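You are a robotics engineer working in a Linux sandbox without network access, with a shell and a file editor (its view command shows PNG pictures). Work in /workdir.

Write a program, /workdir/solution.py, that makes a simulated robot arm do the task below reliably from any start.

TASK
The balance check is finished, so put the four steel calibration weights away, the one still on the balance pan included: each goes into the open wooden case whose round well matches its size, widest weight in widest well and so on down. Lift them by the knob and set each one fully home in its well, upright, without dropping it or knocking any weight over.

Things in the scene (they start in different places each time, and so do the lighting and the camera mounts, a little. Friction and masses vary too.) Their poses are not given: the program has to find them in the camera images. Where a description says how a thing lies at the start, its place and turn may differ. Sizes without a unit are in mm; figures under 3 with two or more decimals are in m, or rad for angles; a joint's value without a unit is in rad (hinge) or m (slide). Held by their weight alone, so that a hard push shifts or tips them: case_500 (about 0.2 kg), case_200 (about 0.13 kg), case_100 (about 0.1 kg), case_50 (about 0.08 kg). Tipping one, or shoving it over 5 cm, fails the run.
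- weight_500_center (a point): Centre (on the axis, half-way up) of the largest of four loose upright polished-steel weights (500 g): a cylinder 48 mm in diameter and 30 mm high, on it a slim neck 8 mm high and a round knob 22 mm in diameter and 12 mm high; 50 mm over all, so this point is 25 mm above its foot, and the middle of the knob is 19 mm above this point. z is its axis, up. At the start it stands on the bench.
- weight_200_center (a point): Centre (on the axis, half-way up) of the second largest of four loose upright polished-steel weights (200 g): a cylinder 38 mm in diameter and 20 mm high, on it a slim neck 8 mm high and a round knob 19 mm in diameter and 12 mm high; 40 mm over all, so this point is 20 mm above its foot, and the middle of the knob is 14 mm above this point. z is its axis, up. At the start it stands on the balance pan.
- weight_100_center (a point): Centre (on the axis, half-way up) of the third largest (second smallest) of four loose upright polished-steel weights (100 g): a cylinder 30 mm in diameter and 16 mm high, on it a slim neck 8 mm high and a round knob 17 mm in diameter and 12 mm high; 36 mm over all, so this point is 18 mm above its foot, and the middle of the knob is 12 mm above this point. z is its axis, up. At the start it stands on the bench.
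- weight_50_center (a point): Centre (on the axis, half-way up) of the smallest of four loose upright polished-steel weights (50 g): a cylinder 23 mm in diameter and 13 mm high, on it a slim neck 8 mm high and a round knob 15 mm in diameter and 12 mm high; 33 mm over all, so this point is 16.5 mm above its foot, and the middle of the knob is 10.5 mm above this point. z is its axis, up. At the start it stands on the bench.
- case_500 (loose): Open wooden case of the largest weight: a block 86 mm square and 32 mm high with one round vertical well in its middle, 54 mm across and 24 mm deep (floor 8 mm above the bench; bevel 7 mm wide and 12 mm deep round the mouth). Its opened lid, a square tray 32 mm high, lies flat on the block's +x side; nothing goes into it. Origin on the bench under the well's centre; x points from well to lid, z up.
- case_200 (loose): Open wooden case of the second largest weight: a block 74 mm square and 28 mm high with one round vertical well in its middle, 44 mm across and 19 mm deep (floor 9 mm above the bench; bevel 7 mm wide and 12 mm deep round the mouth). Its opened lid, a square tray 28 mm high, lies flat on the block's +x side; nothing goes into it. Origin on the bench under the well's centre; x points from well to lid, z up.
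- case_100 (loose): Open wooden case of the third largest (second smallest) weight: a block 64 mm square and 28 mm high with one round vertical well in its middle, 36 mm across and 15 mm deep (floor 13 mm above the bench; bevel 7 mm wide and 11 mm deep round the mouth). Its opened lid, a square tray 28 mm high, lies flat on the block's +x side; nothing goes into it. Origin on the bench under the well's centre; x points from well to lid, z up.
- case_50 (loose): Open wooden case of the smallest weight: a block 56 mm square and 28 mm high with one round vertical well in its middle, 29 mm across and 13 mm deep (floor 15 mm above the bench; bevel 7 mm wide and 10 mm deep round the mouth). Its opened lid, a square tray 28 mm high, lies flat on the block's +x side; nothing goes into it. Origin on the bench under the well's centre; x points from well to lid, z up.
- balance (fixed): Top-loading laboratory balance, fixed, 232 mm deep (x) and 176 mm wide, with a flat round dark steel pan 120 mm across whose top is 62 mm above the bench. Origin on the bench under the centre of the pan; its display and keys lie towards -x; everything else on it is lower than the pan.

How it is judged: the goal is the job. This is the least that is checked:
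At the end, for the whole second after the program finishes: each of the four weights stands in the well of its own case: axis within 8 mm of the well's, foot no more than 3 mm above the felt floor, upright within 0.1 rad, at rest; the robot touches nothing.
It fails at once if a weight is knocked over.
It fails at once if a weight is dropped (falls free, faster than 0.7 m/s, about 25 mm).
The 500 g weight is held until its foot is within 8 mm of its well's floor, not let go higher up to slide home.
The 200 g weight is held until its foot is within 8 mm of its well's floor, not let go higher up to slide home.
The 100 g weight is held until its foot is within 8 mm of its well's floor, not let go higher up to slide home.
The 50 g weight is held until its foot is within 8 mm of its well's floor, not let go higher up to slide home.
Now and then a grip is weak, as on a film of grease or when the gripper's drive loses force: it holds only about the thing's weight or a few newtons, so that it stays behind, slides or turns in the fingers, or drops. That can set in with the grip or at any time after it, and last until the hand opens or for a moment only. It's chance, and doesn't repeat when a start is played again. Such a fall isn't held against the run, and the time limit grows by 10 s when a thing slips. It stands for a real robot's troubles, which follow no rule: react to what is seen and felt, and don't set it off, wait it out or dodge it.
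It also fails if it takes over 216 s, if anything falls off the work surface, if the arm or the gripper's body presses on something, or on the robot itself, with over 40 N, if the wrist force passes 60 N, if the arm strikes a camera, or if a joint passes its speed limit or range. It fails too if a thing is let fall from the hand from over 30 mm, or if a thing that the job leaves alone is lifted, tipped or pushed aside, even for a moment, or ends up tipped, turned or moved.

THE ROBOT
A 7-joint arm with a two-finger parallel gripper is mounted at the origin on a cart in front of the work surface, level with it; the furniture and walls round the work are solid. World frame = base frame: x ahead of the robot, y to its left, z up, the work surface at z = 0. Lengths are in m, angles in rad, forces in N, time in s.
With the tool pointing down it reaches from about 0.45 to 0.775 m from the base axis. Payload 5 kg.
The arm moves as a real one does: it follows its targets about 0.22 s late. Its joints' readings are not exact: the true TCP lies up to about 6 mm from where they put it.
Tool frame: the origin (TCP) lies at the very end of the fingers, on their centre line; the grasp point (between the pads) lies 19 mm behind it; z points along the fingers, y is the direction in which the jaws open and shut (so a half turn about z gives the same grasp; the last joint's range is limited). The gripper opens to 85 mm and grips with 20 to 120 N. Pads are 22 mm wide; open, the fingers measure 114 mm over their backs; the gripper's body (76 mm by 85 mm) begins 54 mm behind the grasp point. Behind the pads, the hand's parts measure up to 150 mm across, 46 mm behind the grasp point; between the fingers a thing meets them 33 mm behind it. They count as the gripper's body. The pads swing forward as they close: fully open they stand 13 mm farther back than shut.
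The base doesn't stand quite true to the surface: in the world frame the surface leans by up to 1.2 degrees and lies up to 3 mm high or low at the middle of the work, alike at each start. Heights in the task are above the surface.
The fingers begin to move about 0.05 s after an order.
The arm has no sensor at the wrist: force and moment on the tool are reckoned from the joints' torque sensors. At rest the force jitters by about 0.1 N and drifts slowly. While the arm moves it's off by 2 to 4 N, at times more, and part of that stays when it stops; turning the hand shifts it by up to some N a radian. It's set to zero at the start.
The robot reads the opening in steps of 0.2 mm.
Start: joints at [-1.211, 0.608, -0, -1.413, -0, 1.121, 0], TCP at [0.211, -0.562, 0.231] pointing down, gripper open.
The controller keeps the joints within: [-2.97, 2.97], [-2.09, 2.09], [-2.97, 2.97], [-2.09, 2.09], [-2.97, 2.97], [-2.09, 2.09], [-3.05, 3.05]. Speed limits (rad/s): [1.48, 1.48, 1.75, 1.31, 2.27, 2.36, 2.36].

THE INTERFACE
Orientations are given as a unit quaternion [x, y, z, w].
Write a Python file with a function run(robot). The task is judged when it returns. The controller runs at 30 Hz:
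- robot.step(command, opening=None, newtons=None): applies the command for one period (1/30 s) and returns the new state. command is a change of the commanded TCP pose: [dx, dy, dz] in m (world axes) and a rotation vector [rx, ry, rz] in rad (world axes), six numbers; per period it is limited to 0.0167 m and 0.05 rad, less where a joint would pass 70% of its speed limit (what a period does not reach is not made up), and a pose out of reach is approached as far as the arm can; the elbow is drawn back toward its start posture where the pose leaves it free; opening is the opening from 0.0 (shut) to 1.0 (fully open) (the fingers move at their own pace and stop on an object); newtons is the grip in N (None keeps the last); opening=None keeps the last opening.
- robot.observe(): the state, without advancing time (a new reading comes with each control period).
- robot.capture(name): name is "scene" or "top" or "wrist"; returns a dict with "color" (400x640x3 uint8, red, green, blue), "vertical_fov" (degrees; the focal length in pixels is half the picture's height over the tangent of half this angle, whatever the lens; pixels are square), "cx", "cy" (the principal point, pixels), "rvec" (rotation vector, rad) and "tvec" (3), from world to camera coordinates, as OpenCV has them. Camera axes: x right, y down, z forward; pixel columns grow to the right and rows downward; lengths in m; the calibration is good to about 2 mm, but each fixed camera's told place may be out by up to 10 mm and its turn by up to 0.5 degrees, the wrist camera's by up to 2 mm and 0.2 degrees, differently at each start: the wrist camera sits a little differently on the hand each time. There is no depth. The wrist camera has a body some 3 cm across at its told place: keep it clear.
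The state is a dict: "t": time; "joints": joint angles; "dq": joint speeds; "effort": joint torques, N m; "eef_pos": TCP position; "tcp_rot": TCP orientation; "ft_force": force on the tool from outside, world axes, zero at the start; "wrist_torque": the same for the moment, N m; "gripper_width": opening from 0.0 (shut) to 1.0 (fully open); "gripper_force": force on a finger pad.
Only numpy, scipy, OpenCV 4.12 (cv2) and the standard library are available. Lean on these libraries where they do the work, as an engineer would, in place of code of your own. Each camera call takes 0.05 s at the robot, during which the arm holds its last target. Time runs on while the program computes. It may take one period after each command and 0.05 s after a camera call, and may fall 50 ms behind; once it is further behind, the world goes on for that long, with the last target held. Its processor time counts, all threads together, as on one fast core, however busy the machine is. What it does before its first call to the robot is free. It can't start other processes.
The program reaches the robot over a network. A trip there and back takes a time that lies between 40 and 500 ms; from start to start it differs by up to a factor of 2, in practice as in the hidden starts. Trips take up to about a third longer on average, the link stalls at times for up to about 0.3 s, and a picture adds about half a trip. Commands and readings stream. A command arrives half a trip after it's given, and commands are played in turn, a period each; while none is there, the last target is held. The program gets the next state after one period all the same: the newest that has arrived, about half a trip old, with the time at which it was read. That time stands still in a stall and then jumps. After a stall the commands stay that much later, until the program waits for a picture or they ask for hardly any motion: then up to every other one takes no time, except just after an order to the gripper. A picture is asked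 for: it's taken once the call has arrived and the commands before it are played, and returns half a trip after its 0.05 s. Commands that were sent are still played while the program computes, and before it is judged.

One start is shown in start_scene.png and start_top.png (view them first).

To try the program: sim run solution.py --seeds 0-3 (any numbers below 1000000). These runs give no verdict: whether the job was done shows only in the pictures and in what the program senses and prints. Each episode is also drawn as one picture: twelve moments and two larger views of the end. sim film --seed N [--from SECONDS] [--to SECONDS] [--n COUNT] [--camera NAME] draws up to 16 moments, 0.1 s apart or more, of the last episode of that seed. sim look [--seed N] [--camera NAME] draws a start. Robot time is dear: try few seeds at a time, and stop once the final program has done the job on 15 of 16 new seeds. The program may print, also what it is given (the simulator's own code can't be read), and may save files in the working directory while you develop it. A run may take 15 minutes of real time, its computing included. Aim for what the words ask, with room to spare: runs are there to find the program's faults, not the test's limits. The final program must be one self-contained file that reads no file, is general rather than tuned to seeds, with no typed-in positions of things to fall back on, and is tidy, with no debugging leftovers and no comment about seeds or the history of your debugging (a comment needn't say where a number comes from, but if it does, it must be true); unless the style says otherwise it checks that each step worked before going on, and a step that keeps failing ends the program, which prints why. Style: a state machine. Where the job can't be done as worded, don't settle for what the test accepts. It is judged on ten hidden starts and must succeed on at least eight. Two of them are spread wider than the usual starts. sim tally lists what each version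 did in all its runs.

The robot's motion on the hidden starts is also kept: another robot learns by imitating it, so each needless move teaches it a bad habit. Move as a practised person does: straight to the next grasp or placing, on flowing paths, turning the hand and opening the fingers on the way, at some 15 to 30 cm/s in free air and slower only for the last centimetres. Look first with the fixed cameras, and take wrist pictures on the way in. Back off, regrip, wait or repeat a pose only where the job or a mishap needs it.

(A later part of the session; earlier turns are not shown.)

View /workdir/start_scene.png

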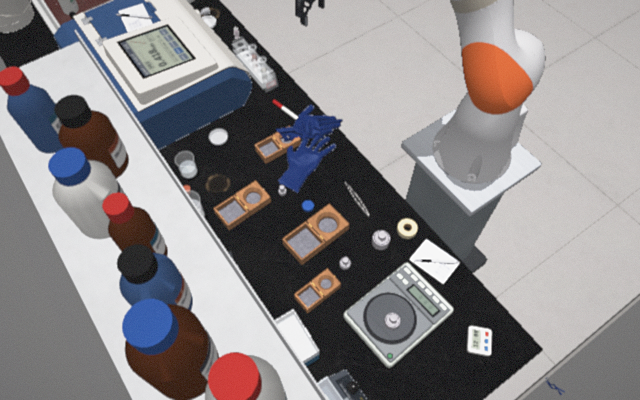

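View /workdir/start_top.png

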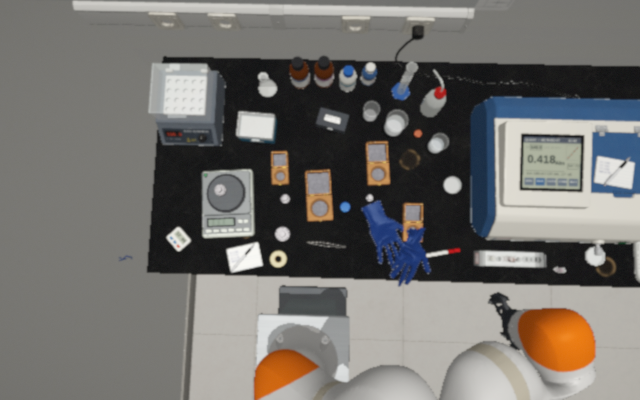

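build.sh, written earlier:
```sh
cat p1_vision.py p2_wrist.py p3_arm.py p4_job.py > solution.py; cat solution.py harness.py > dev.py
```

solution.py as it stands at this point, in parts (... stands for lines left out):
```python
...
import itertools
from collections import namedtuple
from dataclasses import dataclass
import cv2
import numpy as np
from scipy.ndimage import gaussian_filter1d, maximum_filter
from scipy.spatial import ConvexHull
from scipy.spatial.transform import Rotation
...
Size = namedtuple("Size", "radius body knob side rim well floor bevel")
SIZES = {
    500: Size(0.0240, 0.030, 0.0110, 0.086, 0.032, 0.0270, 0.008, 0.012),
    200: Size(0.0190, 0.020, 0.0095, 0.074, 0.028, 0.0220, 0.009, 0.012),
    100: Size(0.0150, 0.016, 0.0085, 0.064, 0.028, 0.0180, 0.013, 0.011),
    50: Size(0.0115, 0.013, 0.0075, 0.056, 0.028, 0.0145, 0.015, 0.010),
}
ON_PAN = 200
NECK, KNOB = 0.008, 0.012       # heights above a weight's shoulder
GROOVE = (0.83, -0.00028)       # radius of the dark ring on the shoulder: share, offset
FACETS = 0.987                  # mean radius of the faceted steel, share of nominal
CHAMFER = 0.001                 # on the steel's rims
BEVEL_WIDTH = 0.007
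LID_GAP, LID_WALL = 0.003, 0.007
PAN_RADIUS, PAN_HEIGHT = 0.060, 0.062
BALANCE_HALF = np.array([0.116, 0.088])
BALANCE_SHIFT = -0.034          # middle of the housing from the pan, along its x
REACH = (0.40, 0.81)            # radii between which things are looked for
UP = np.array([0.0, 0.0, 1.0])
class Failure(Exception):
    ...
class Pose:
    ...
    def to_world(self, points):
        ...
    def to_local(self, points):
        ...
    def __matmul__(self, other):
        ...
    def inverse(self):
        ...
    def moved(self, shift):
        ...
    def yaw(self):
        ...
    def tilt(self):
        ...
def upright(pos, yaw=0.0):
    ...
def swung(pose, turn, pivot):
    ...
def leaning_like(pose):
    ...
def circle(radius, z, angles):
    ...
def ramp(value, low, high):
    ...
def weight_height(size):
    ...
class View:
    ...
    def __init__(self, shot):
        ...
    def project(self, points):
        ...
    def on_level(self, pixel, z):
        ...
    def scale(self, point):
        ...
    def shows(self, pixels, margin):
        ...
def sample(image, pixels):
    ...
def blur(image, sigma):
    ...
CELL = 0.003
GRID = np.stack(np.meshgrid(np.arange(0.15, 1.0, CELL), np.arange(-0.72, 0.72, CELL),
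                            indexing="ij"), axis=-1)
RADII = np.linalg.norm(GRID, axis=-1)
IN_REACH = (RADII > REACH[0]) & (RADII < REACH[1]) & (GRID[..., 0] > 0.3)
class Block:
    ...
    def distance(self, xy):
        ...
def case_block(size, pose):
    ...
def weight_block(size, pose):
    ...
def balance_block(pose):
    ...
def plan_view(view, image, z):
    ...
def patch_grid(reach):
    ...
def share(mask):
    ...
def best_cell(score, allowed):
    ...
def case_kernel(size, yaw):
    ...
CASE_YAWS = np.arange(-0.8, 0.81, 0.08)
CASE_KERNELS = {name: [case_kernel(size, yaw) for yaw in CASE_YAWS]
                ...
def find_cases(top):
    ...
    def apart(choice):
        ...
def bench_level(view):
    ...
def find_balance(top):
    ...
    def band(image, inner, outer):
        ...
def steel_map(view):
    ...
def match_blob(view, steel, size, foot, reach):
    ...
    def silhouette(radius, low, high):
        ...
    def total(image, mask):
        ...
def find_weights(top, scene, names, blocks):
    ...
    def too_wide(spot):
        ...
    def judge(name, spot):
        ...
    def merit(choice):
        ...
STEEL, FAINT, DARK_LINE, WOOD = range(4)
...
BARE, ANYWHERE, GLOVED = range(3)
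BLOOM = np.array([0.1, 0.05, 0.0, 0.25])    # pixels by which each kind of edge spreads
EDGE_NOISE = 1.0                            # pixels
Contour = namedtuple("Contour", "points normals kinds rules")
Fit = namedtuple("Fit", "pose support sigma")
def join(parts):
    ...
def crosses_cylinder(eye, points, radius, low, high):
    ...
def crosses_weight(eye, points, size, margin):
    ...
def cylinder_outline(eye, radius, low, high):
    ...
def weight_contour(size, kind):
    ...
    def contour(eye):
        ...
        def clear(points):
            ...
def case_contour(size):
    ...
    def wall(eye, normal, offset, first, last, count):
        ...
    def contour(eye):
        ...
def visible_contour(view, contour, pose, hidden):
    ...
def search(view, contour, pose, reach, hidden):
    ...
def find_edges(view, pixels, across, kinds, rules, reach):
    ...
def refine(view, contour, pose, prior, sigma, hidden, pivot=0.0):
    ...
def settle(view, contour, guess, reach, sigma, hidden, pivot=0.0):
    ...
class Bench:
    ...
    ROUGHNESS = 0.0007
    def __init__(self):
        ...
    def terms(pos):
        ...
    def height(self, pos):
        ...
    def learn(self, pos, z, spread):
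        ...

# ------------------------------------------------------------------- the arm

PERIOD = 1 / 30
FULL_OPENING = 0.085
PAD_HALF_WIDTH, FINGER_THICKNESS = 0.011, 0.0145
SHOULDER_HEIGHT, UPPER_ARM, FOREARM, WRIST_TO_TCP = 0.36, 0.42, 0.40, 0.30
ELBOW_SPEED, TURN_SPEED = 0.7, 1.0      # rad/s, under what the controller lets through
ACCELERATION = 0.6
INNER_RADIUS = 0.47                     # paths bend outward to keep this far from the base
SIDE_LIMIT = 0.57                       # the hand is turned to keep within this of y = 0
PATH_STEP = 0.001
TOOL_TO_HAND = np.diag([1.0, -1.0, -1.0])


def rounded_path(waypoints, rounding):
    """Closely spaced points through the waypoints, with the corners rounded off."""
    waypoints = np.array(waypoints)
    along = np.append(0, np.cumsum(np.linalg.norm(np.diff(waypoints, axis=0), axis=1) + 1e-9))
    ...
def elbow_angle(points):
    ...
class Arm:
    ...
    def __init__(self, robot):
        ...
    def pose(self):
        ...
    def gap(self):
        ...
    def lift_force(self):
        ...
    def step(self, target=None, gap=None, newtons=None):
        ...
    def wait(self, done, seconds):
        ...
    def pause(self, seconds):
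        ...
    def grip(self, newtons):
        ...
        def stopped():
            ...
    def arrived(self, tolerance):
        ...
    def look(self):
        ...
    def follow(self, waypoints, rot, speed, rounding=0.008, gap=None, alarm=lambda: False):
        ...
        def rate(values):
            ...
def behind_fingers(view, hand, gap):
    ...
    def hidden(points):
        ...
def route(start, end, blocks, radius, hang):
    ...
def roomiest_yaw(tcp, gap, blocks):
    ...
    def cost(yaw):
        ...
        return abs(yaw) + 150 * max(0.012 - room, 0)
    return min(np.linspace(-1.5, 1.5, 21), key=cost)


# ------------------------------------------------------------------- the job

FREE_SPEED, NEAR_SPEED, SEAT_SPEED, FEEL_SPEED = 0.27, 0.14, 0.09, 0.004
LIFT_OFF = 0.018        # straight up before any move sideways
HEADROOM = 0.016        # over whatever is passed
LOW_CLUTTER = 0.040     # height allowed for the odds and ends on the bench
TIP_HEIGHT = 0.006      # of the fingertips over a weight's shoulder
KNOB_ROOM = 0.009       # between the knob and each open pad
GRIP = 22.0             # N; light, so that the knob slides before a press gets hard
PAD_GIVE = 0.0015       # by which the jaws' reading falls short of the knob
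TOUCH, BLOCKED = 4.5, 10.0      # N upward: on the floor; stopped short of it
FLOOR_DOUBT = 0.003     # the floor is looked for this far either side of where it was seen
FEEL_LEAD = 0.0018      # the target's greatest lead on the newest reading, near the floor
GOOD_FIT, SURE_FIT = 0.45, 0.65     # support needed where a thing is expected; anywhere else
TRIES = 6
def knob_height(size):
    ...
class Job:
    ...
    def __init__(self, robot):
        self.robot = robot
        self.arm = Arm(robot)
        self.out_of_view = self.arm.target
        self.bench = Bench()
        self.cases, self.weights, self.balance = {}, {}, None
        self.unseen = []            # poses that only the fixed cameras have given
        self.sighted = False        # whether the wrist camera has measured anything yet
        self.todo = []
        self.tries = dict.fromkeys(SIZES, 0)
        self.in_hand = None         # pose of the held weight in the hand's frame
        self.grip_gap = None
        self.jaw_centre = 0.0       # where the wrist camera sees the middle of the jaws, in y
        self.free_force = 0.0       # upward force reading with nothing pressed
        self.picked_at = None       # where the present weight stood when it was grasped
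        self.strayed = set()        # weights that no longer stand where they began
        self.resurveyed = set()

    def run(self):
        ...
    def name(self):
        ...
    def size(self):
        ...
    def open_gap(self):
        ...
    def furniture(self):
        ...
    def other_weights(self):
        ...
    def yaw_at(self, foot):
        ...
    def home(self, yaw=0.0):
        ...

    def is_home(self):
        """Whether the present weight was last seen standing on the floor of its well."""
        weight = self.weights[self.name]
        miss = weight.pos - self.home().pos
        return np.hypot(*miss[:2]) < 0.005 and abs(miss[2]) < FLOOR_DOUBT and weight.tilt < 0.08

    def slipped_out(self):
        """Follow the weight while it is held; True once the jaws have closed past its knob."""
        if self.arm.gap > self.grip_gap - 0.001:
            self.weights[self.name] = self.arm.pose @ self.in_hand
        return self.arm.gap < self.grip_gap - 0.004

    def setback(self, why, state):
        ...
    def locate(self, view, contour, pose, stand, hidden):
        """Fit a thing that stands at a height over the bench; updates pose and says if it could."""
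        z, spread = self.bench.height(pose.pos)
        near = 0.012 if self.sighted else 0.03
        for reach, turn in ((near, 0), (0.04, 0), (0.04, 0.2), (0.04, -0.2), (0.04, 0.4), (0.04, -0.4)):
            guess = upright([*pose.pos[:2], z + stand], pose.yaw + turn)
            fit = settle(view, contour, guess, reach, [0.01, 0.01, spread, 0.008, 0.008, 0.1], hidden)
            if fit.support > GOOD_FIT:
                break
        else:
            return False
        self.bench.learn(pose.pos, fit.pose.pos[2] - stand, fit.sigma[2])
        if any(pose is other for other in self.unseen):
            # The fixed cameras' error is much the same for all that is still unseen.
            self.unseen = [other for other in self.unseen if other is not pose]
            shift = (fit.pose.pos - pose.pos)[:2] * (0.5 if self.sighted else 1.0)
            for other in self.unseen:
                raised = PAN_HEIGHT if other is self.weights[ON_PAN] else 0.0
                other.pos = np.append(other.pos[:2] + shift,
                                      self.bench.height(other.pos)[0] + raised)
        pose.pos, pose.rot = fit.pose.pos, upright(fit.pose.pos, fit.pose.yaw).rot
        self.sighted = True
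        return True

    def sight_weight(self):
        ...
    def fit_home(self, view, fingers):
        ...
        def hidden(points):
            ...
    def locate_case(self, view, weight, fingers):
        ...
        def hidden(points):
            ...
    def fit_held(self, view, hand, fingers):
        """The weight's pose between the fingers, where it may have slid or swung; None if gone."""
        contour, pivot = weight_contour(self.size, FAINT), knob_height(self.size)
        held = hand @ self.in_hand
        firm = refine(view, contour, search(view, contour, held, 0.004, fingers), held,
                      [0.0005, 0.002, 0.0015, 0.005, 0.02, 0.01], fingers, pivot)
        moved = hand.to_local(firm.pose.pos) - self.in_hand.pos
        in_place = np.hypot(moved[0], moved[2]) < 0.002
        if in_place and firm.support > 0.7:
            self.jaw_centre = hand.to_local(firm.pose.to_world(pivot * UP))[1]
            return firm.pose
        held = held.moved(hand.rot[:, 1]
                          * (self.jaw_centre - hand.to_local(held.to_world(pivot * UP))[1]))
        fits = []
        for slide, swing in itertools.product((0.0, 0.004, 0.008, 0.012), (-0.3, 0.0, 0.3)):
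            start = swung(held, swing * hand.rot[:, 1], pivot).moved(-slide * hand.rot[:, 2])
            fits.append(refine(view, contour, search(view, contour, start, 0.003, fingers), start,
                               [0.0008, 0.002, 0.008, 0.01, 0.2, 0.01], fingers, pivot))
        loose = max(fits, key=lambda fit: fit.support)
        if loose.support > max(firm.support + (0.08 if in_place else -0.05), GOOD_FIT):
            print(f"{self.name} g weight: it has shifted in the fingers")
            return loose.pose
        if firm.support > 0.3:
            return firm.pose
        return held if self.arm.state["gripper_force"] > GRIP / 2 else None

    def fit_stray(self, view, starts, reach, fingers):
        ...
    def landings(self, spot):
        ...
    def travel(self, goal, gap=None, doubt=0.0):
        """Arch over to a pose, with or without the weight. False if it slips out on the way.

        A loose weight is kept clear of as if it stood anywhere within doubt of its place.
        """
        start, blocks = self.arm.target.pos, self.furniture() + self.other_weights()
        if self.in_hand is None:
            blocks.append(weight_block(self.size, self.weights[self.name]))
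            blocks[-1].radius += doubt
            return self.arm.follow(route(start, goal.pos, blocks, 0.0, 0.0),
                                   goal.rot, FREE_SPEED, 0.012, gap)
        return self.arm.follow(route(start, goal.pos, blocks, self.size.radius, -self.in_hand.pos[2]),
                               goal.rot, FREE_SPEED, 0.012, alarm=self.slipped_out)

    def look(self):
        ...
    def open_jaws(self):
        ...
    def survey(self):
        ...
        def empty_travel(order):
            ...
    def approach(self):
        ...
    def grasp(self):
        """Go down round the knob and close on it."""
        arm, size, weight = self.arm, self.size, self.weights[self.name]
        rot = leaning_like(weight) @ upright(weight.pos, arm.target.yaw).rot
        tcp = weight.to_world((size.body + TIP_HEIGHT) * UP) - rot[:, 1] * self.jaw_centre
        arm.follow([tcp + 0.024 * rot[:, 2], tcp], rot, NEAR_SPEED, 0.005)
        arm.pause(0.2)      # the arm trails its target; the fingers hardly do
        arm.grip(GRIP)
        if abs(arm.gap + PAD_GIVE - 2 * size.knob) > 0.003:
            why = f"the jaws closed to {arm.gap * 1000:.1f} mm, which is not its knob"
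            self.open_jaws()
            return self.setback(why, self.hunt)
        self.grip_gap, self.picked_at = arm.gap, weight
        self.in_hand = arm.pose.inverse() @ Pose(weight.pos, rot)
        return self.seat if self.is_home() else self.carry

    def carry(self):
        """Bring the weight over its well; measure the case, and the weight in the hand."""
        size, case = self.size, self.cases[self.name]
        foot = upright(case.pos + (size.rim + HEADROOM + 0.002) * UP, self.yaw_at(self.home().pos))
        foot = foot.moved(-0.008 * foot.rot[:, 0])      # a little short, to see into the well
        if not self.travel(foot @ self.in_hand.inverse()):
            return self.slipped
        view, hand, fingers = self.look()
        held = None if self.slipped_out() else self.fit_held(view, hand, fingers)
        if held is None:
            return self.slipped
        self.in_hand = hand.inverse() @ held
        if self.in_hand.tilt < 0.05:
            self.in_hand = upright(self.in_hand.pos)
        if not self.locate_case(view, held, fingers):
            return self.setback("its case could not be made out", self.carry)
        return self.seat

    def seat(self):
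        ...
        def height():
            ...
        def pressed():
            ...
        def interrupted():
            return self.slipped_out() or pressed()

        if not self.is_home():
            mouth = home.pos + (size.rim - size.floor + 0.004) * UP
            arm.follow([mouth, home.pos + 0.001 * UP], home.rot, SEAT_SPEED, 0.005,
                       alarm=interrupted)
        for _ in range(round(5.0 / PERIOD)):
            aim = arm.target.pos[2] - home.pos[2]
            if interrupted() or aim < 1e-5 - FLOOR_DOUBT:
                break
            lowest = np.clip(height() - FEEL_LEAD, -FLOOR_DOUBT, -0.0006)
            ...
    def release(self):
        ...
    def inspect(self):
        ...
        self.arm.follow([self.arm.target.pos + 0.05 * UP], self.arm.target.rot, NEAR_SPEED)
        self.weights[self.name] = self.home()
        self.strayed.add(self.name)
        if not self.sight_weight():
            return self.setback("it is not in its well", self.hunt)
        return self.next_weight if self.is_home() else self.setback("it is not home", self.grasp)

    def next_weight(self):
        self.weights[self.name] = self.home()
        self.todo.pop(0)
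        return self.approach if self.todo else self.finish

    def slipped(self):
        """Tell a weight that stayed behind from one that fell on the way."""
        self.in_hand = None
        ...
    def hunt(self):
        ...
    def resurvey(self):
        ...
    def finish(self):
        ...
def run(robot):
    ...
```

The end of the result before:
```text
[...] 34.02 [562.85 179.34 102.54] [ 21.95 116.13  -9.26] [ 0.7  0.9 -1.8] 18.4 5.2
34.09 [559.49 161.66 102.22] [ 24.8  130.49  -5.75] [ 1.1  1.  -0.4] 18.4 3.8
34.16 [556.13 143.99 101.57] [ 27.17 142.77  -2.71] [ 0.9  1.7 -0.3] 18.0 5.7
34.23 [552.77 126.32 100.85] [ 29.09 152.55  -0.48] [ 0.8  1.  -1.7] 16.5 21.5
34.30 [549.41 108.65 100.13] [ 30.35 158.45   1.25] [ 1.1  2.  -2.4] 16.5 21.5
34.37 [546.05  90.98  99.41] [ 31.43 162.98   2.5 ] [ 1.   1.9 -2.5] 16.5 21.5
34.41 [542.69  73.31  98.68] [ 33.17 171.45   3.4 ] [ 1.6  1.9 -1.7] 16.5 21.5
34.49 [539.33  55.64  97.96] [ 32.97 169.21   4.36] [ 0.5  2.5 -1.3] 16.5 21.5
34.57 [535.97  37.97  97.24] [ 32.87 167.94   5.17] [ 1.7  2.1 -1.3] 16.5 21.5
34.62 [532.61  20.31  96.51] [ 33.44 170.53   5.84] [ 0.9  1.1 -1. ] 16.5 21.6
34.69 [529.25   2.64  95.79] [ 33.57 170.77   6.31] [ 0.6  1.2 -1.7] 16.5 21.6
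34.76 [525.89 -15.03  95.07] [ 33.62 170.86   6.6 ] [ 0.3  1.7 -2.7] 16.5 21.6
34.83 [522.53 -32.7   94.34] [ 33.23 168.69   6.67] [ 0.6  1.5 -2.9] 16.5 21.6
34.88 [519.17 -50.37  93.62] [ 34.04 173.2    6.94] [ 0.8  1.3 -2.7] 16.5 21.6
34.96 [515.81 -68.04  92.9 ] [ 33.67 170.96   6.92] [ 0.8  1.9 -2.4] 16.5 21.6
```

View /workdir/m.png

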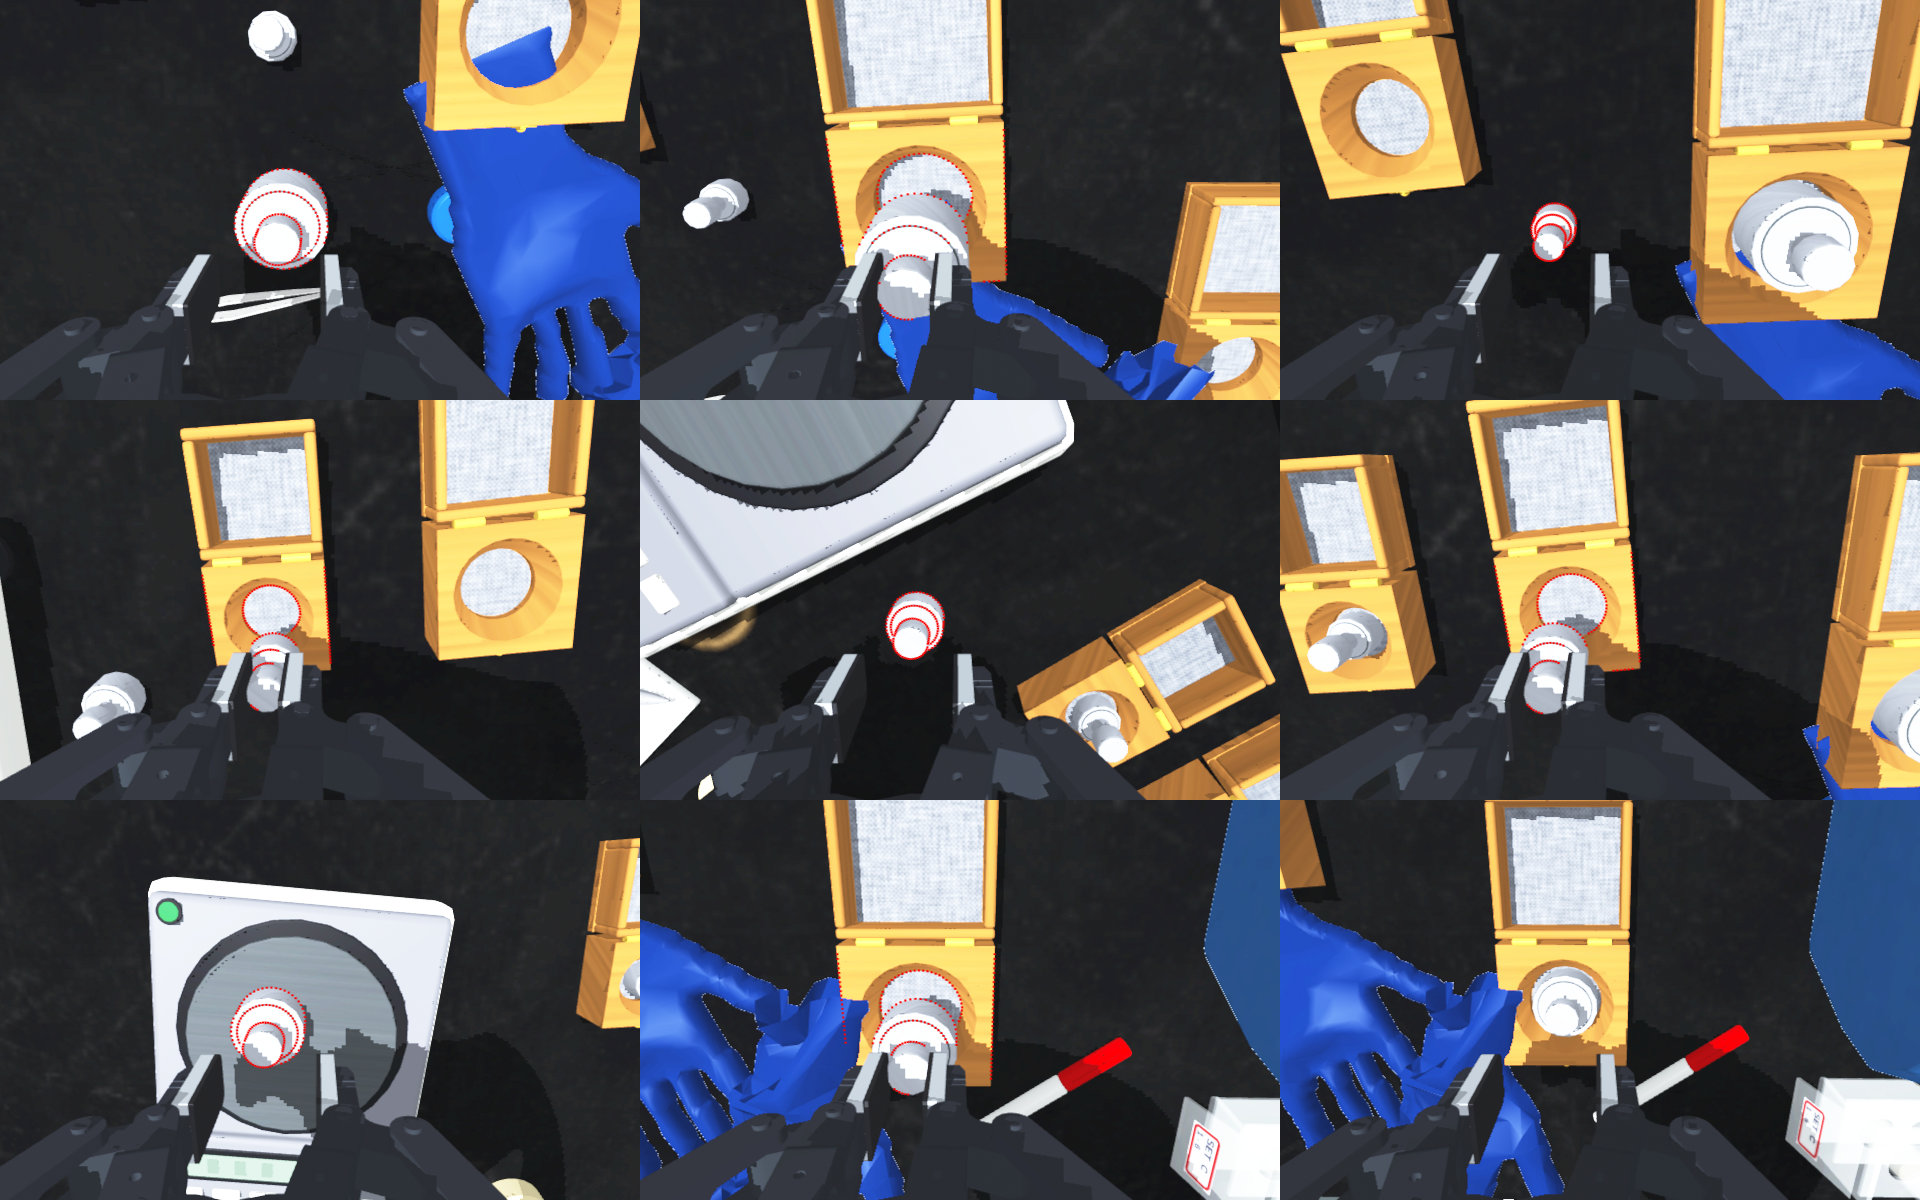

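```bash
cd /workdir; python3 - <<'E'
s=open('p4_job.py').read()
def rep(a,b):
    global s
    assert a in s,a
    s=s.replace(a,b)
rep("HEADROOM = 0.016        # over whatever is passed","HEADROOM = 0.020        # over whatever is passed; more than a knob can slide in the fingers")
rep("(size.rim + HEADROOM + 0.002)","(size.rim + HEADROOM)")
rep('''        if self.arm.gap > self.grip_gap - 0.001:
            self.weights[self.name] = self.arm.pose @ self.in_hand
        return self.arm.gap < self.grip_gap - 0.004
''','''        if self.arm.gap < 2 * self.size.knob - PAD_GIVE - 0.004:
            return True
        self.weights[self.name] = self.arm.pose @ self.in_hand
        return False
''')
rep("        self.grip_gap = None\n","")
rep("        self.grip_gap, self.picked_at = arm.gap, weight\n",'''        if not arm.wait(self.gripping, 0.15):
            self.open_jaws()
            return self.setback("the grip is weak", self.grasp)
        self.picked_at = weight
''')
rep('self.arm.state["gripper_force"] > GRIP / 2 else None','self.gripping() else None')
rep("    def slipped_out(self):",'''    def gripping(self):
        return self.arm.state["gripper_force"] > GRIP / 2

    def slipped_out(self):''')
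rep('''        arm.follow([tcp + 0.024 * rot[:, 2], tcp], rot, NEAR_SPEED, 0.005)
''','''        if np.linalg.norm(tcp - arm.target.pos) > 0.002:
            arm.follow([tcp + 0.024 * rot[:, 2], tcp], rot, NEAR_SPEED, 0.005)
''')
rep("home.pos + 0.001 * UP]","home.pos + 0.0005 * UP]")
rep("-FLOOR_DOUBT, -0.0006)","-FLOOR_DOUBT, -0.0012)")
rep('''        near = 0.012 if self.sighted else 0.03
        for reach, turn in ((near, 0), (0.04, 0), (0.04, 0.2), (0.04, -0.2), (0.04, 0.4), (0.04, -0.4)):
            guess = upright([*pose.pos[:2], z + stand], pose.yaw + turn)
            fit = settle(view, contour, guess, reach, [0.01, 0.01, spread, 0.008, 0.008, 0.1], hidden)
''','''        sigma = [0.01, 0.01, spread, 0.008, 0.008, 0.1]
        wider = [(0.04, turn) for turn in (0.0, 0.2, -0.2, 0.4, -0.4)]
        for reach, turn in [(0.012 if self.sighted else 0.03, 0.0), *wider]:
            guess = upright([*pose.pos[:2], z + stand], pose.yaw + turn)
            fit = settle(view, contour, guess, reach, sigma, hidden)
''')
rep('''        return self.arm.follow(route(start, goal.pos, blocks, self.size.radius, -self.in_hand.pos[2]),
                               goal.rot, FREE_SPEED, 0.012, alarm=self.slipped_out)''','''        waypoints = route(start, goal.pos, blocks, self.size.radius, -self.in_hand.pos[2])
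        return self.arm.follow(waypoints, goal.rot, FREE_SPEED, 0.012, alarm=self.slipped_out)''')
rep("    def next_weight(self):\n",'    def next_weight(self):\n        """Tick the weight off."""\n')
# the route's constants belong with the arm
blk=s[s.index("LIFT_OFF ="):s.index("TIP_HEIGHT =")]; s=s.replace(blk,"")
open('p4_job.py','w').write(s)
s=open('p3_arm.py').read()
s=s.replace("PATH_STEP = 0.001\n","PATH_STEP = 0.001\n"+blk).replace("ELBOW_SPEED, TURN_SPEED = 0.7, 1.0 ","ELBOW_SPEED, TURN_SPEED = 0.7, 1.1 ")
open('p3_arm.py','w').write(s)
E
sh build.sh; awk 'length>100{print FILENAME": "FNR": "length}' solution.py; wc -l solution.py; sed -n '/^class Bench/,$p' solution.py
```

```text
1239 solution.py
class Bench:
    """The height of the leaning bench, learnt from the things that stand on it."""
    ROUGHNESS = 0.0007

    def __init__(self):
        self.information = np.diag(1 / np.square([0.006, 0.015, 0.015]))
        self.evidence = np.zeros(3)

    @staticmethod
    def terms(pos):
        return np.array([1.0, pos[0] - np.mean(REACH), pos[1]])

    def height(self, pos):
        """Height under a point and its spread."""
        gain = np.linalg.solve(self.information, self.terms(pos))
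        return gain @ self.evidence, np.sqrt(gain @ self.terms(pos) + self.ROUGHNESS ** 2)

    def learn(self, pos, z, spread):
        """Take in a height that was fitted with this bench's own height as its prior."""
        prior, prior_spread = self.height(pos)
        news = spread ** -2 - prior_spread ** -2
        if news > 0.004 ** -2:
            measured = (z / spread ** 2 - prior / prior_spread ** 2) / news
            trust = 1 / (1 / news + self.ROUGHNESS ** 2)
            self.information += trust * np.outer(self.terms(pos), self.terms(pos))
            self.evidence += trust * measured * self.terms(pos)


# ------------------------------------------------------------------- the arm

PERIOD = 1 / 30
FULL_OPENING = 0.085
PAD_HALF_WIDTH, FINGER_THICKNESS = 0.011, 0.0145
SHOULDER_HEIGHT, UPPER_ARM, FOREARM, WRIST_TO_TCP = 0.36, 0.42, 0.40, 0.30
ELBOW_SPEED, TURN_SPEED = 0.7, 1.1      # rad/s, under what the controller lets through
ACCELERATION = 0.6
INNER_RADIUS = 0.47                     # paths bend outward to keep this far from the base
SIDE_LIMIT = 0.57                       # the hand is turned to keep within this of y = 0
PATH_STEP = 0.001
LIFT_OFF = 0.018        # straight up before any move sideways
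HEADROOM = 0.020        # over whatever is passed; more than a knob can slide in the fingers
LOW_CLUTTER = 0.040     # height allowed for the odds and ends on the bench
TOOL_TO_HAND = np.diag([1.0, -1.0, -1.0])


def rounded_path(waypoints, rounding):
    """Closely spaced points through the waypoints, with the corners rounded off."""
    waypoints = np.array(waypoints)
    along = np.append(0, np.cumsum(np.linalg.norm(np.diff(waypoints, axis=0), axis=1) + 1e-9))
    even = np.linspace(0, along[-1], int(along[-1] / PATH_STEP) + 3)
    points = np.column_stack([np.interp(even, along, column) for column in waypoints.T])
    pad = int(4 * rounding / PATH_STEP) + 1
    padded = np.pad(points, ((pad, pad), (0, 0)), mode="reflect", reflect_type="odd")
    return gaussian_filter1d(padded, rounding / PATH_STEP, axis=0)[pad:-pad]


def elbow_angle(points):
    span = (np.sum(points[:, :2] ** 2, axis=1)
            + (points[:, 2] + WRIST_TO_TCP - SHOULDER_HEIGHT) ** 2)
    return np.arccos(np.clip((span - UPPER_ARM ** 2 - FOREARM ** 2) / (2 * UPPER_ARM * FOREARM),
                             -1, 1))


class Arm:
    """Moves the hand, whose frame is the tool's turned over so that z points up."""

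    def __init__(self, robot):
        self.robot = robot
        self.state = robot.observe()
        self.target = self.pose
        self.mount = self.pose.inverse() @ View(robot.capture("wrist")).pose

    @property
    def pose(self):
        rot = Rotation.from_quat(self.state["tcp_rot"]).as_matrix() @ TOOL_TO_HAND
        return Pose(np.array(self.state["eef_pos"]), rot)

    @property
    def gap(self):
        return self.state["gripper_width"] * FULL_OPENING

    @property
    def lift_force(self):
        return self.state["ft_force"][2]

    def step(self, target=None, gap=None, newtons=None):
        target = target or self.target
        turn = Rotation.from_matrix(target.rot @ self.target.rot.T).as_rotvec()
        self.state = self.robot.step([*(target.pos - self.target.pos), *turn],
                                     None if gap is None else gap / FULL_OPENING, newtons)
        self.target = target

    def wait(self, done, seconds):
        """Hold still until done() or the time is up; says which."""
        for _ in range(round(seconds / PERIOD)):
            if done():
                return True
            self.step()
        return done()

    def pause(self, seconds):
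        self.wait(lambda: False, seconds)

    def grip(self, newtons):
        """Close the jaws and wait until they have stopped."""
        start, gaps = self.gap, {}

        def stopped():
            gaps[self.state["t"]] = self.gap
            last = list(gaps.values())[-2:]
            return self.gap < start - 0.002 and np.ptp(last) < 0.0005

        self.step(gap=0.0, newtons=newtons)
        self.wait(stopped, 2.5)

    def arrived(self, tolerance):
        """Whether the hand, out to 10 cm from the TCP, is within tolerance of its target."""
        miss = self.target.inverse() @ self.pose
        return max(np.linalg.norm(miss.pos),
                   0.1 * Rotation.from_matrix(miss.rot).magnitude()) < tolerance

    def look(self):
        """A wrist picture, and the hand's pose as it was taken."""
        self.pause(0.15)                # the arm trails its target, and speed blurs the picture
        view = View(self.robot.capture("wrist"))
        self.state = self.robot.observe()
        if not self.wait(lambda: self.arrived(0.003), 1.5):
            self.target = self.pose     # the controller cut the last move short
        return view, view.pose @ self.mount.inverse()

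    def follow(self, waypoints, rot, speed, rounding=0.008, gap=None, alarm=lambda: False):
        """Flow through waypoints while turning to rot. Brakes and says False on alarm()."""
        start = self.target
        points = rounded_path([start.pos, *waypoints], rounding)
        along = np.append(0, np.cumsum(np.linalg.norm(np.diff(points, axis=0), axis=1) + 1e-9))
        turn = Rotation.from_matrix(rot @ start.rot.T).as_rotvec()
        effort = np.linalg.norm(turn * [3, 3, 1])   # tilting swings the whole wrist about
        level = np.append(0, np.cumsum(np.linalg.norm(np.diff(points[:, :2], axis=0), axis=1)))
        progress = level / level[-1] if level[-1] > 0.03 else along / along[-1]
        turned = progress ** 2 * (3 - 2 * progress)

        def rate(values):
            return np.gradient(values, along, axis=0)

        bend = np.linalg.norm(rate(rate(points)), axis=1)
        limit = np.min([np.full(len(along), speed),
                        np.sqrt(ACCELERATION / (bend + 1e-6)),
                        ELBOW_SPEED / (np.abs(rate(elbow_angle(points))) + 1e-6),
                        TURN_SPEED / (effort * rate(turned) + 1e-6)], axis=0)
        limit[-1] = 0.0
        braking = 2 * ACCELERATION * along
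        limit = np.sqrt(np.minimum.accumulate((limit ** 2 + braking)[::-1])[::-1] - braking + 1e-12)

        crawl = min(0.01, TURN_SPEED * along[-1] / (1.5 * effort + 1e-3))
        done, pace, stopping = 0.0, 0.0, False
        while done < along[-1]:
            stopping = stopping or alarm()
            if stopping:
                pace -= 3 * ACCELERATION * PERIOD
                if pace <= 0:
                    break
            else:
                ahead = np.interp(done + pace * PERIOD / 2, along, limit)
                pace = min(pace + ACCELERATION * PERIOD, max(ahead, crawl))
            done = min(done + pace * PERIOD, along[-1])
            pos = np.array([np.interp(done, along, column) for column in points.T])
            part = Rotation.from_rotvec(turn * np.interp(done, along, turned))
            self.step(Pose(pos, part.as_matrix() @ start.rot), gap)
            gap = None
        return not stopping


def behind_fingers(view, hand, gap):
    """A test for points that the fingers hide from the wrist camera."""
    eye = hand.to_local(view.pose.pos)
    heights = np.linspace(0.0, 0.07, 15)[:, None]
    flare = ramp(heights, 0.025, 0.05)

    def hidden(points):
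        local = hand.to_local(points)
        part = (heights - eye[2]) / (local[:, 2] - eye[2])
        x, y = (np.abs(eye[i] + part * (local[:, i] - eye[i])) for i in (0, 1))
        inside = ((x < PAD_HALF_WIDTH + 0.003 + 0.008 * flare) & (y > gap / 2 - 0.002)
                  & (y < gap / 2 + FINGER_THICKNESS + 0.002 + 0.04 * flare))
        return np.any(inside & (part < 1), axis=0)
    return hidden


def route(start, end, blocks, radius, hang):
    """Waypoints of one low arch from start to end that clears the blocks.

    What hangs from the hand has the given radius and reaches hang below the TCP.
    """
    part = np.linspace(0, 1, 80)
    xy = start[:2] + part[:, None] * (end - start)[:2]
    radii = np.linalg.norm(xy, axis=1)
    lack = min(INNER_RADIUS, radii[0], radii[-1]) - radii.min()
    xy *= (1 + max(lack, 0) * 4 * part * (1 - part) / radii)[:, None]
    along = part * max(np.linalg.norm((end - start)[:2]), 1e-4)

    need = np.minimum(start[2] + LIFT_OFF + along, LOW_CLUTTER + hang)
    need[0], need[-1] = max(need[0], start[2]), max(need[-1], end[2])
    for block in blocks:
        distance = block.distance(xy) - 0.012
        for reach, below in ((radius, hang), (0.032, 0.0)):
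            need = np.maximum(need, block.top + HEADROOM + below
                              - 2 * np.maximum(distance - reach, 0))
    outline = np.vstack([np.column_stack([part, need]), [[0, -1], [1, -1]]])
    arch = np.sort([i for i in ConvexHull(outline).vertices if i < len(part)])
    return [*np.column_stack([xy, np.interp(part, part[arch], need[arch])]), end]


def roomiest_yaw(tcp, gap, blocks):
    """The least turn of the hand that leaves fingers and camera room among the blocks."""
    back = gap / 2 + FINGER_THICKNESS
    corners = np.array([[x * width, y * reach, z] for x in (-1, 0, 1) for y in (-1, 1)
                        for width, reach, z in ((PAD_HALF_WIDTH, back, 0.0),
                                                (0.015, back + 0.012, 0.03),
                                                (0.02, 0.068, 0.06))] + [[0.1, -0.02, 0.125]])

    def cost(yaw):
        points = upright(tcp, yaw).to_world(corners)
        room = min((np.maximum(block.distance(points[:, :2]), points[:, 2] - block.top).min()
                    for block in blocks), default=1.0)
        room = min(room, SIDE_LIMIT - np.abs(points[:, 1]).max())
        return abs(yaw) + 150 * max(0.012 - room, 0)
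    return min(np.linspace(-1.5, 1.5, 21), key=cost)


# ------------------------------------------------------------------- the job

FREE_SPEED, NEAR_SPEED, SEAT_SPEED, FEEL_SPEED = 0.27, 0.14, 0.09, 0.004
TIP_HEIGHT = 0.006      # of the fingertips over a weight's shoulder
KNOB_ROOM = 0.009       # between the knob and each open pad
GRIP = 22.0             # N; light, so that the knob slides before a press gets hard
PAD_GIVE = 0.0015       # by which the jaws' reading falls short of the knob
TOUCH, BLOCKED = 4.5, 10.0      # N upward: on the floor; stopped short of it
FLOOR_DOUBT = 0.003     # the floor is looked for this far either side of where it was seen
FEEL_LEAD = 0.0018      # the target's greatest lead on the newest reading, near the floor
GOOD_FIT, SURE_FIT = 0.45, 0.65     # support needed where a thing is expected; anywhere else
TRIES = 6


def knob_height(size):
    return size.body + NECK + KNOB / 2


class Job:
    """The state machine. Each state is a method that returns the next state."""

    def __init__(self, robot):
        self.robot = robot
        self.arm = Arm(robot)
        self.out_of_view = self.arm.target
        self.bench = Bench()
        self.cases, self.weights, self.balance = {}, {}, None
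        self.unseen = []            # poses that only the fixed cameras have given
        self.sighted = False        # whether the wrist camera has measured anything yet
        self.todo = []
        self.tries = dict.fromkeys(SIZES, 0)
        self.in_hand = None         # pose of the held weight in the hand's frame
        self.jaw_centre = 0.0       # where the wrist camera sees the middle of the jaws, in y
        self.free_force = 0.0       # upward force reading with nothing pressed
        self.picked_at = None       # where the present weight stood when it was grasped
        self.strayed = set()        # weights that no longer stand where they began
        self.resurveyed = set()

    def run(self):
        state = self.survey
        while state:
            state = state()

    # -- what is known

    @property
    def name(self):
        return self.todo[0]

    @property
    def size(self):
        return SIZES[self.name]

    @property
    def open_gap(self):
        return 2 * (self.size.knob + KNOB_ROOM)

    def furniture(self):
        return [balance_block(self.balance),
                *(case_block(SIZES[name], pose) for name, pose in self.cases.items())]

    def other_weights(self):
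        return [weight_block(SIZES[name], pose) for name, pose in self.weights.items()
                if name != self.name]

    def yaw_at(self, foot):
        tcp = foot + (self.size.body + TIP_HEIGHT) * UP
        return roomiest_yaw(tcp, self.open_gap, self.furniture() + self.other_weights())

    def home(self, yaw=0.0):
        """The present weight's pose on the floor of its well."""
        return upright(self.cases[self.name].pos + self.size.floor * UP, yaw)

    def is_home(self):
        """Whether the present weight was last seen standing on the floor of its well."""
        weight = self.weights[self.name]
        miss = weight.pos - self.home().pos
        return np.hypot(*miss[:2]) < 0.005 and abs(miss[2]) < FLOOR_DOUBT and weight.tilt < 0.08

    def gripping(self):
        return self.arm.state["gripper_force"] > GRIP / 2

    def slipped_out(self):
        """Follow the weight while it is held; True once the jaws have closed past its knob."""
        if self.arm.gap < 2 * self.size.knob - PAD_GIVE - 0.004:
            return True
        self.weights[self.name] = self.arm.pose @ self.in_hand
        return False

    def setback(self, why, state):
        print(f"{self.name} g weight: {why}")
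        self.tries[self.name] += 1
        if self.tries[self.name] > TRIES:
            raise Failure(f"the {self.name} g weight keeps failing; last: {why}")
        return state

    # -- measuring with the wrist camera

    def locate(self, view, contour, pose, stand, hidden):
        """Fit a thing that stands at a height over the bench; updates pose and says if it could."""
        z, spread = self.bench.height(pose.pos)
        sigma = [0.01, 0.01, spread, 0.008, 0.008, 0.1]
        wider = [(0.04, turn) for turn in (0.0, 0.2, -0.2, 0.4, -0.4)]
        for reach, turn in [(0.012 if self.sighted else 0.03, 0.0), *wider]:
            guess = upright([*pose.pos[:2], z + stand], pose.yaw + turn)
            fit = settle(view, contour, guess, reach, sigma, hidden)
            if fit.support > GOOD_FIT:
                break
        else:
            return False
        self.bench.learn(pose.pos, fit.pose.pos[2] - stand, fit.sigma[2])
        if any(pose is other for other in self.unseen):
            # The fixed cameras' error is much the same for all that is still unseen.
< truncated lines 344-352 >
...       return True

    def sight_weight(self):
        """Take a picture and measure the present weight near its known place; says if it could."""
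        view, _, fingers = self.look()
        weight = self.weights[self.name]
        if self.name not in self.strayed:
            kind, stand = (FAINT, PAN_HEIGHT) if self.name == ON_PAN else (STEEL, 0.0)
            return self.locate(view, weight_contour(self.size, kind), weight, stand, fingers)
        found = self.fit_stray(view, [weight], 0.015, fingers)
        if found is None:
            return False
        if np.linalg.norm(found.pos - self.home().pos) < self.size.side / 2:
            self.locate_case(view, found, fingers)
        if np.linalg.norm(found.pos - self.home().pos) < 0.008:
            found = self.fit_home(view, fingers) or found
        self.weights[self.name] = found
        return True

    def fit_home(self, view, fingers):
        """The weight's pose if it stands on the floor of its well, else None."""
        home = self.home()

        def hidden(points):
            # Low down, the well's own edges are easily taken for the weight's.
            return fingers(points) | (points[:, 2] < home.pos[2] + self.size.body - 0.003)

        fit = settle(view, weight_contour(self.size, FAINT), home, 0.004,
                     [0.01, 0.01, 0.0007, 0.005, 0.005, 0.01], hidden)
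        return fit.pose if fit.support > SURE_FIT else None

    def locate_case(self, view, weight, fingers):
        """Fit the present case, leaving out what the weight and the fingers hide."""
        eye = weight.to_local(view.pose.pos)

        def hidden(points):
            return fingers(points) | crosses_weight(eye, weight.to_local(points), self.size, 0.0015)

        return self.locate(view, case_contour(self.size), self.cases[self.name], 0.0, hidden)

    def fit_held(self, view, hand, fingers):
        """The weight's pose between the fingers, where it may have slid or swung; None if gone."""
        contour, pivot = weight_contour(self.size, FAINT), knob_height(self.size)
        held = hand @ self.in_hand
        firm = refine(view, contour, search(view, contour, held, 0.004, fingers), held,
                      [0.0005, 0.002, 0.0015, 0.005, 0.02, 0.01], fingers, pivot)
        moved = hand.to_local(firm.pose.pos) - self.in_hand.pos
        in_place = np.hypot(moved[0], moved[2]) < 0.002
        if in_place and firm.support > 0.7:
            self.jaw_centre = hand.to_local(firm.pose.to_world(pivot * UP))[1]
            return firm.pose
        held = held.moved(hand.rot[:, 1]
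                          * (self.jaw_centre - hand.to_local(held.to_world(pivot * UP))[1]))
        fits = []
        for slide, swing in itertools.product((0.0, 0.004, 0.008, 0.012), (-0.3, 0.0, 0.3)):
            start = swung(held, swing * hand.rot[:, 1], pivot).moved(-slide * hand.rot[:, 2])
            fits.append(refine(view, contour, search(view, contour, start, 0.003, fingers), start,
                               [0.0008, 0.002, 0.008, 0.01, 0.2, 0.01], fingers, pivot))
        loose = max(fits, key=lambda fit: fit.support)
        if loose.support > max(firm.support + (0.08 if in_place else -0.05), GOOD_FIT):
            print(f"{self.name} g weight: it has shifted in the fingers")
            return loose.pose
        if firm.support > 0.3:
            return firm.pose
        return held if self.gripping() else None

    def fit_stray(self, view, starts, reach, fingers):
        """The weight's pose, on whatever it stands, from the best of some guesses; or None."""
        contour, others = weight_contour(self.size, FAINT), self.other_weights()
        best = Fit(None, SURE_FIT, None)
        for start in starts:
            fit = settle(view, contour, start, reach, [0.01, 0.01, 0.008, 0.15, 0.15, 0.01],
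                         fingers, self.size.body / 2)
            knob = view.project(fit.pose.to_world(weight_height(self.size) * UP))
            coloured = abs(sample(view.warm, knob[None, None]).item()) > 45
            taken = any(block.distance(fit.pose.pos[:2]) < self.size.radius / 2 for block in others)
            if fit.support > best.support and not coloured and not taken:
                best = fit
            if best.support > 0.85:
                break
        return best.pose

    def landings(self, spot):
        """Poses in which a fallen weight may stand round a spot, the likeliest first."""
        steps = np.arange(-2, 3) * 0.06
        places = sorted((spot[:2] + step for step in itertools.product(steps, steps)),
                        key=lambda xy: np.linalg.norm(xy - spot[:2]))
        perches = []
        for xy in places:
            bench = self.bench.height(xy)[0]
            tops = [block.top for block in self.furniture() if block.distance(xy) < 0.03]
            heights = [max(tops), max(tops) - 0.016] if tops else []
            for z in [bench, *heights]:
                yield upright([*xy, z])
            perches += [upright([*xy, z]) for z in heights[1:]]
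        leans = circle(0.4, 0.0, np.linspace(0, 2 * np.pi, 6, endpoint=False))
        for perch, lean in itertools.product(perches[:9], leans):
            yield swung(perch, lean, self.size.body / 2)

    # -- moving

    def travel(self, goal, gap=None, doubt=0.0):
        """Arch over to a pose, with or without the weight. False if it slips out on the way.

        A loose weight is kept clear of as if it stood anywhere within doubt of its place.
        """
        start, blocks = self.arm.target.pos, self.furniture() + self.other_weights()
        if self.in_hand is None:
            blocks.append(weight_block(self.size, self.weights[self.name]))
            blocks[-1].radius += doubt
            return self.arm.follow(route(start, goal.pos, blocks, 0.0, 0.0),
                                   goal.rot, FREE_SPEED, 0.012, gap)
        waypoints = route(start, goal.pos, blocks, self.size.radius, -self.in_hand.pos[2])
        return self.arm.follow(waypoints, goal.rot, FREE_SPEED, 0.012, alarm=self.slipped_out)

    def look(self):
        """A wrist picture, the hand's pose in it and a test for what the fingers hide."""
        view, hand = self.arm.look()
        self.free_force = self.arm.lift_force
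        return view, hand, behind_fingers(view, hand, self.arm.gap)

    def open_jaws(self):
        self.arm.step(gap=self.open_gap)
        if not self.arm.wait(lambda: self.arm.gap > 2 * self.size.knob + 0.002, 3.0):
            raise Failure("the gripper does not open")
        self.in_hand = None

    # -- states

    def survey(self):
        """Find everything with the fixed cameras and settle the order of work."""
        top, scene = View(self.robot.capture("top")), View(self.robot.capture("scene"))
        self.cases = find_cases(top)
        self.balance, on_pan = find_balance(top)
        feet, disagreement = find_weights(top, scene, [name for name in SIZES if name != ON_PAN],
                                          self.furniture())
        self.weights = {name: upright(foot) for name, foot in {**feet, ON_PAN: on_pan}.items()}
        self.unseen = [self.balance, *self.cases.values(), *self.weights.values()]
        for pose in self.unseen:
            pose.pos = pose.pos + disagreement / 2

        def empty_travel(order):
            return sum(np.linalg.norm(self.cases[a].pos - self.weights[b].pos)
                       for a, b in zip(order, order[1:]))

        # The largest goes first: it is the easiest to measure and the most in the way.
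        first, *rest = SIZES
        self.todo = min(([first, *order] for order in itertools.permutations(rest)),
                        key=empty_travel)
        return self.approach

    def approach(self):
        """Come over the knob and measure the weight on the way in."""
        weight = self.weights[self.name]
        above = weight.pos + (weight_height(self.size) + 0.028) * UP
        self.travel(upright(above, self.yaw_at(weight.pos)), self.open_gap)
        if any(self.sight_weight() for _ in range(2)):
            return self.grasp
        return self.setback("not where it was expected", self.hunt)

    def grasp(self):
        """Go down round the knob and close on it."""
        arm, size, weight = self.arm, self.size, self.weights[self.name]
        rot = leaning_like(weight) @ upright(weight.pos, arm.target.yaw).rot
        tcp = weight.to_world((size.body + TIP_HEIGHT) * UP) - rot[:, 1] * self.jaw_centre
        if np.linalg.norm(tcp - arm.target.pos) > 0.002:
            arm.follow([tcp + 0.024 * rot[:, 2], tcp], rot, NEAR_SPEED, 0.005)
        arm.pause(0.2)      # the arm trails its target; the fingers hardly do
        arm.grip(GRIP)
        if abs(arm.gap + PAD_GIVE - 2 * size.knob) > 0.003:
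            why = f"the jaws closed to {arm.gap * 1000:.1f} mm, which is not its knob"
            self.open_jaws()
            return self.setback(why, self.hunt)
        if not arm.wait(self.gripping, 0.15):
            self.open_jaws()
            return self.setback("the grip is weak", self.grasp)
        self.picked_at = weight
        self.in_hand = arm.pose.inverse() @ Pose(weight.pos, rot)
        return self.seat if self.is_home() else self.carry

    def carry(self):
        """Bring the weight over its well; measure the case, and the weight in the hand."""
        size, case = self.size, self.cases[self.name]
        foot = upright(case.pos + (size.rim + HEADROOM) * UP, self.yaw_at(self.home().pos))
        foot = foot.moved(-0.008 * foot.rot[:, 0])      # a little short, to see into the well
        if not self.travel(foot @ self.in_hand.inverse()):
            return self.slipped
        view, hand, fingers = self.look()
        held = None if self.slipped_out() else self.fit_held(view, hand, fingers)
        if held is None:
            return self.slipped
        self.in_hand = hand.inverse() @ held
        if self.in_hand.tilt < 0.05:
            self.in_hand = upright(self.in_hand.pos)
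        if not self.locate_case(view, held, fingers):
            return self.setback("its case could not be made out", self.carry)
        return self.seat

    def seat(self):
        """Lower the weight into the well until the floor is felt."""
        arm, size = self.arm, self.size
        home = self.home((arm.target @ self.in_hand).yaw) @ self.in_hand.inverse()

        def height():
            return arm.pose.pos[2] - home.pos[2]

        def pressed():
            needed = TOUCH if height() < FLOOR_DOUBT else BLOCKED
            return arm.lift_force - self.free_force > needed

        def interrupted():
            return self.slipped_out() or pressed()

        if not self.is_home():
            mouth = home.pos + (size.rim - size.floor + 0.004) * UP
            arm.follow([mouth, home.pos + 0.0005 * UP], home.rot, SEAT_SPEED, 0.005,
                       alarm=interrupted)
        for _ in range(round(5.0 / PERIOD)):
            aim = arm.target.pos[2] - home.pos[2]
            if interrupted() or aim < 1e-5 - FLOOR_DOUBT:
                break
            lowest = np.clip(height() - FEEL_LEAD, -FLOOR_DOUBT, -0.0012)
            arm.step(arm.target.moved(-np.clip(aim - lowest, 0.0, FEEL_SPEED * PERIOD) * UP))
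        arm.wait(interrupted, 1.0)

        if self.slipped_out():
            return self.slipped
        if height() >= FLOOR_DOUBT:
            return self.setback("it stopped short of the floor", self.carry)
        return self.release if pressed() else self.inspect

    def release(self):
        """Let go of a weight that has been felt to stand on the floor of its well."""
        self.open_jaws()
        return self.next_weight

    def inspect(self):
        """Let go of a weight whose landing was not felt, and see that it is home."""
        self.open_jaws()
        self.arm.follow([self.arm.target.pos + 0.05 * UP], self.arm.target.rot, NEAR_SPEED)
        self.weights[self.name] = self.home()
        self.strayed.add(self.name)
        if not self.sight_weight():
            return self.setback("it is not in its well", self.hunt)
        return self.next_weight if self.is_home() else self.setback("it is not home", self.grasp)

    def next_weight(self):
        """Tick the weight off."""
        self.weights[self.name] = self.home()
        self.todo.pop(0)
        return self.approach if self.todo else self.finish

    def slipped(self):
        """Tell a weight that stayed behind from one that fell on the way."""
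        self.in_hand = None
        moved = self.weights[self.name].pos - self.picked_at.pos
        if np.hypot(*moved[:2]) < 0.015 and moved[2] < 0.035:
            self.weights[self.name] = self.picked_at
            return self.setback("it stayed behind", self.approach)
        return self.setback("it slipped out of the fingers", self.hunt)

    def hunt(self):
        """Go back over the spot where the weight was lost, and look round for it."""
        spot = self.weights[self.name].pos
        ground = max([block.top for block in self.furniture() if block.distance(spot[:2]) < 0.08],
                     default=self.bench.height(spot)[0])
        self.weights[self.name] = upright([*spot[:2], ground])
        self.strayed.add(self.name)
        above = upright([*spot[:2], ground + weight_height(self.size) + 0.07], self.arm.target.yaw)
        self.travel(above.moved(-0.02 * above.rot[:, 0]), self.open_gap, doubt=0.06)
        view, _, fingers = self.look()
        starts = (start for start in self.landings(spot) if view.shows(view.project(start.pos), 0))
        found = self.fit_stray(view, starts, 0.035, fingers)
        if found is None:
            return self.resurvey
        self.weights[self.name] = found
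        return self.approach

    def resurvey(self):
        """Swing out of the fixed cameras' sight and look for the weight all over the bench."""
        if self.name in self.resurveyed:
            raise Failure(f"the {self.name} g weight stands nowhere in sight; "
                          "it may lie on its side")
        self.resurveyed.add(self.name)
        self.travel(self.out_of_view, doubt=0.06)
        top, scene = View(self.robot.capture("top")), View(self.robot.capture("scene"))
        feet, disagreement = find_weights(top, scene, [self.name],
                                          self.furniture() + self.other_weights())
        self.weights[self.name] = upright(feet[self.name] + disagreement / 2)
        return self.hunt

    def finish(self):
        """Lift the fingers clear of the last knob."""
        self.arm.follow([self.arm.target.pos + 0.06 * UP], self.arm.target.rot, FREE_SPEED)
        if not self.arm.wait(lambda: self.arm.arrived(0.02), 2.0):
            raise Failure("the hand did not lift clear")
        print("all four weights are in their cases")


def run(robot):
    try:
        Job(robot).run()
    except Failure as failure:
        print(f"stopped: {failure}")
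```

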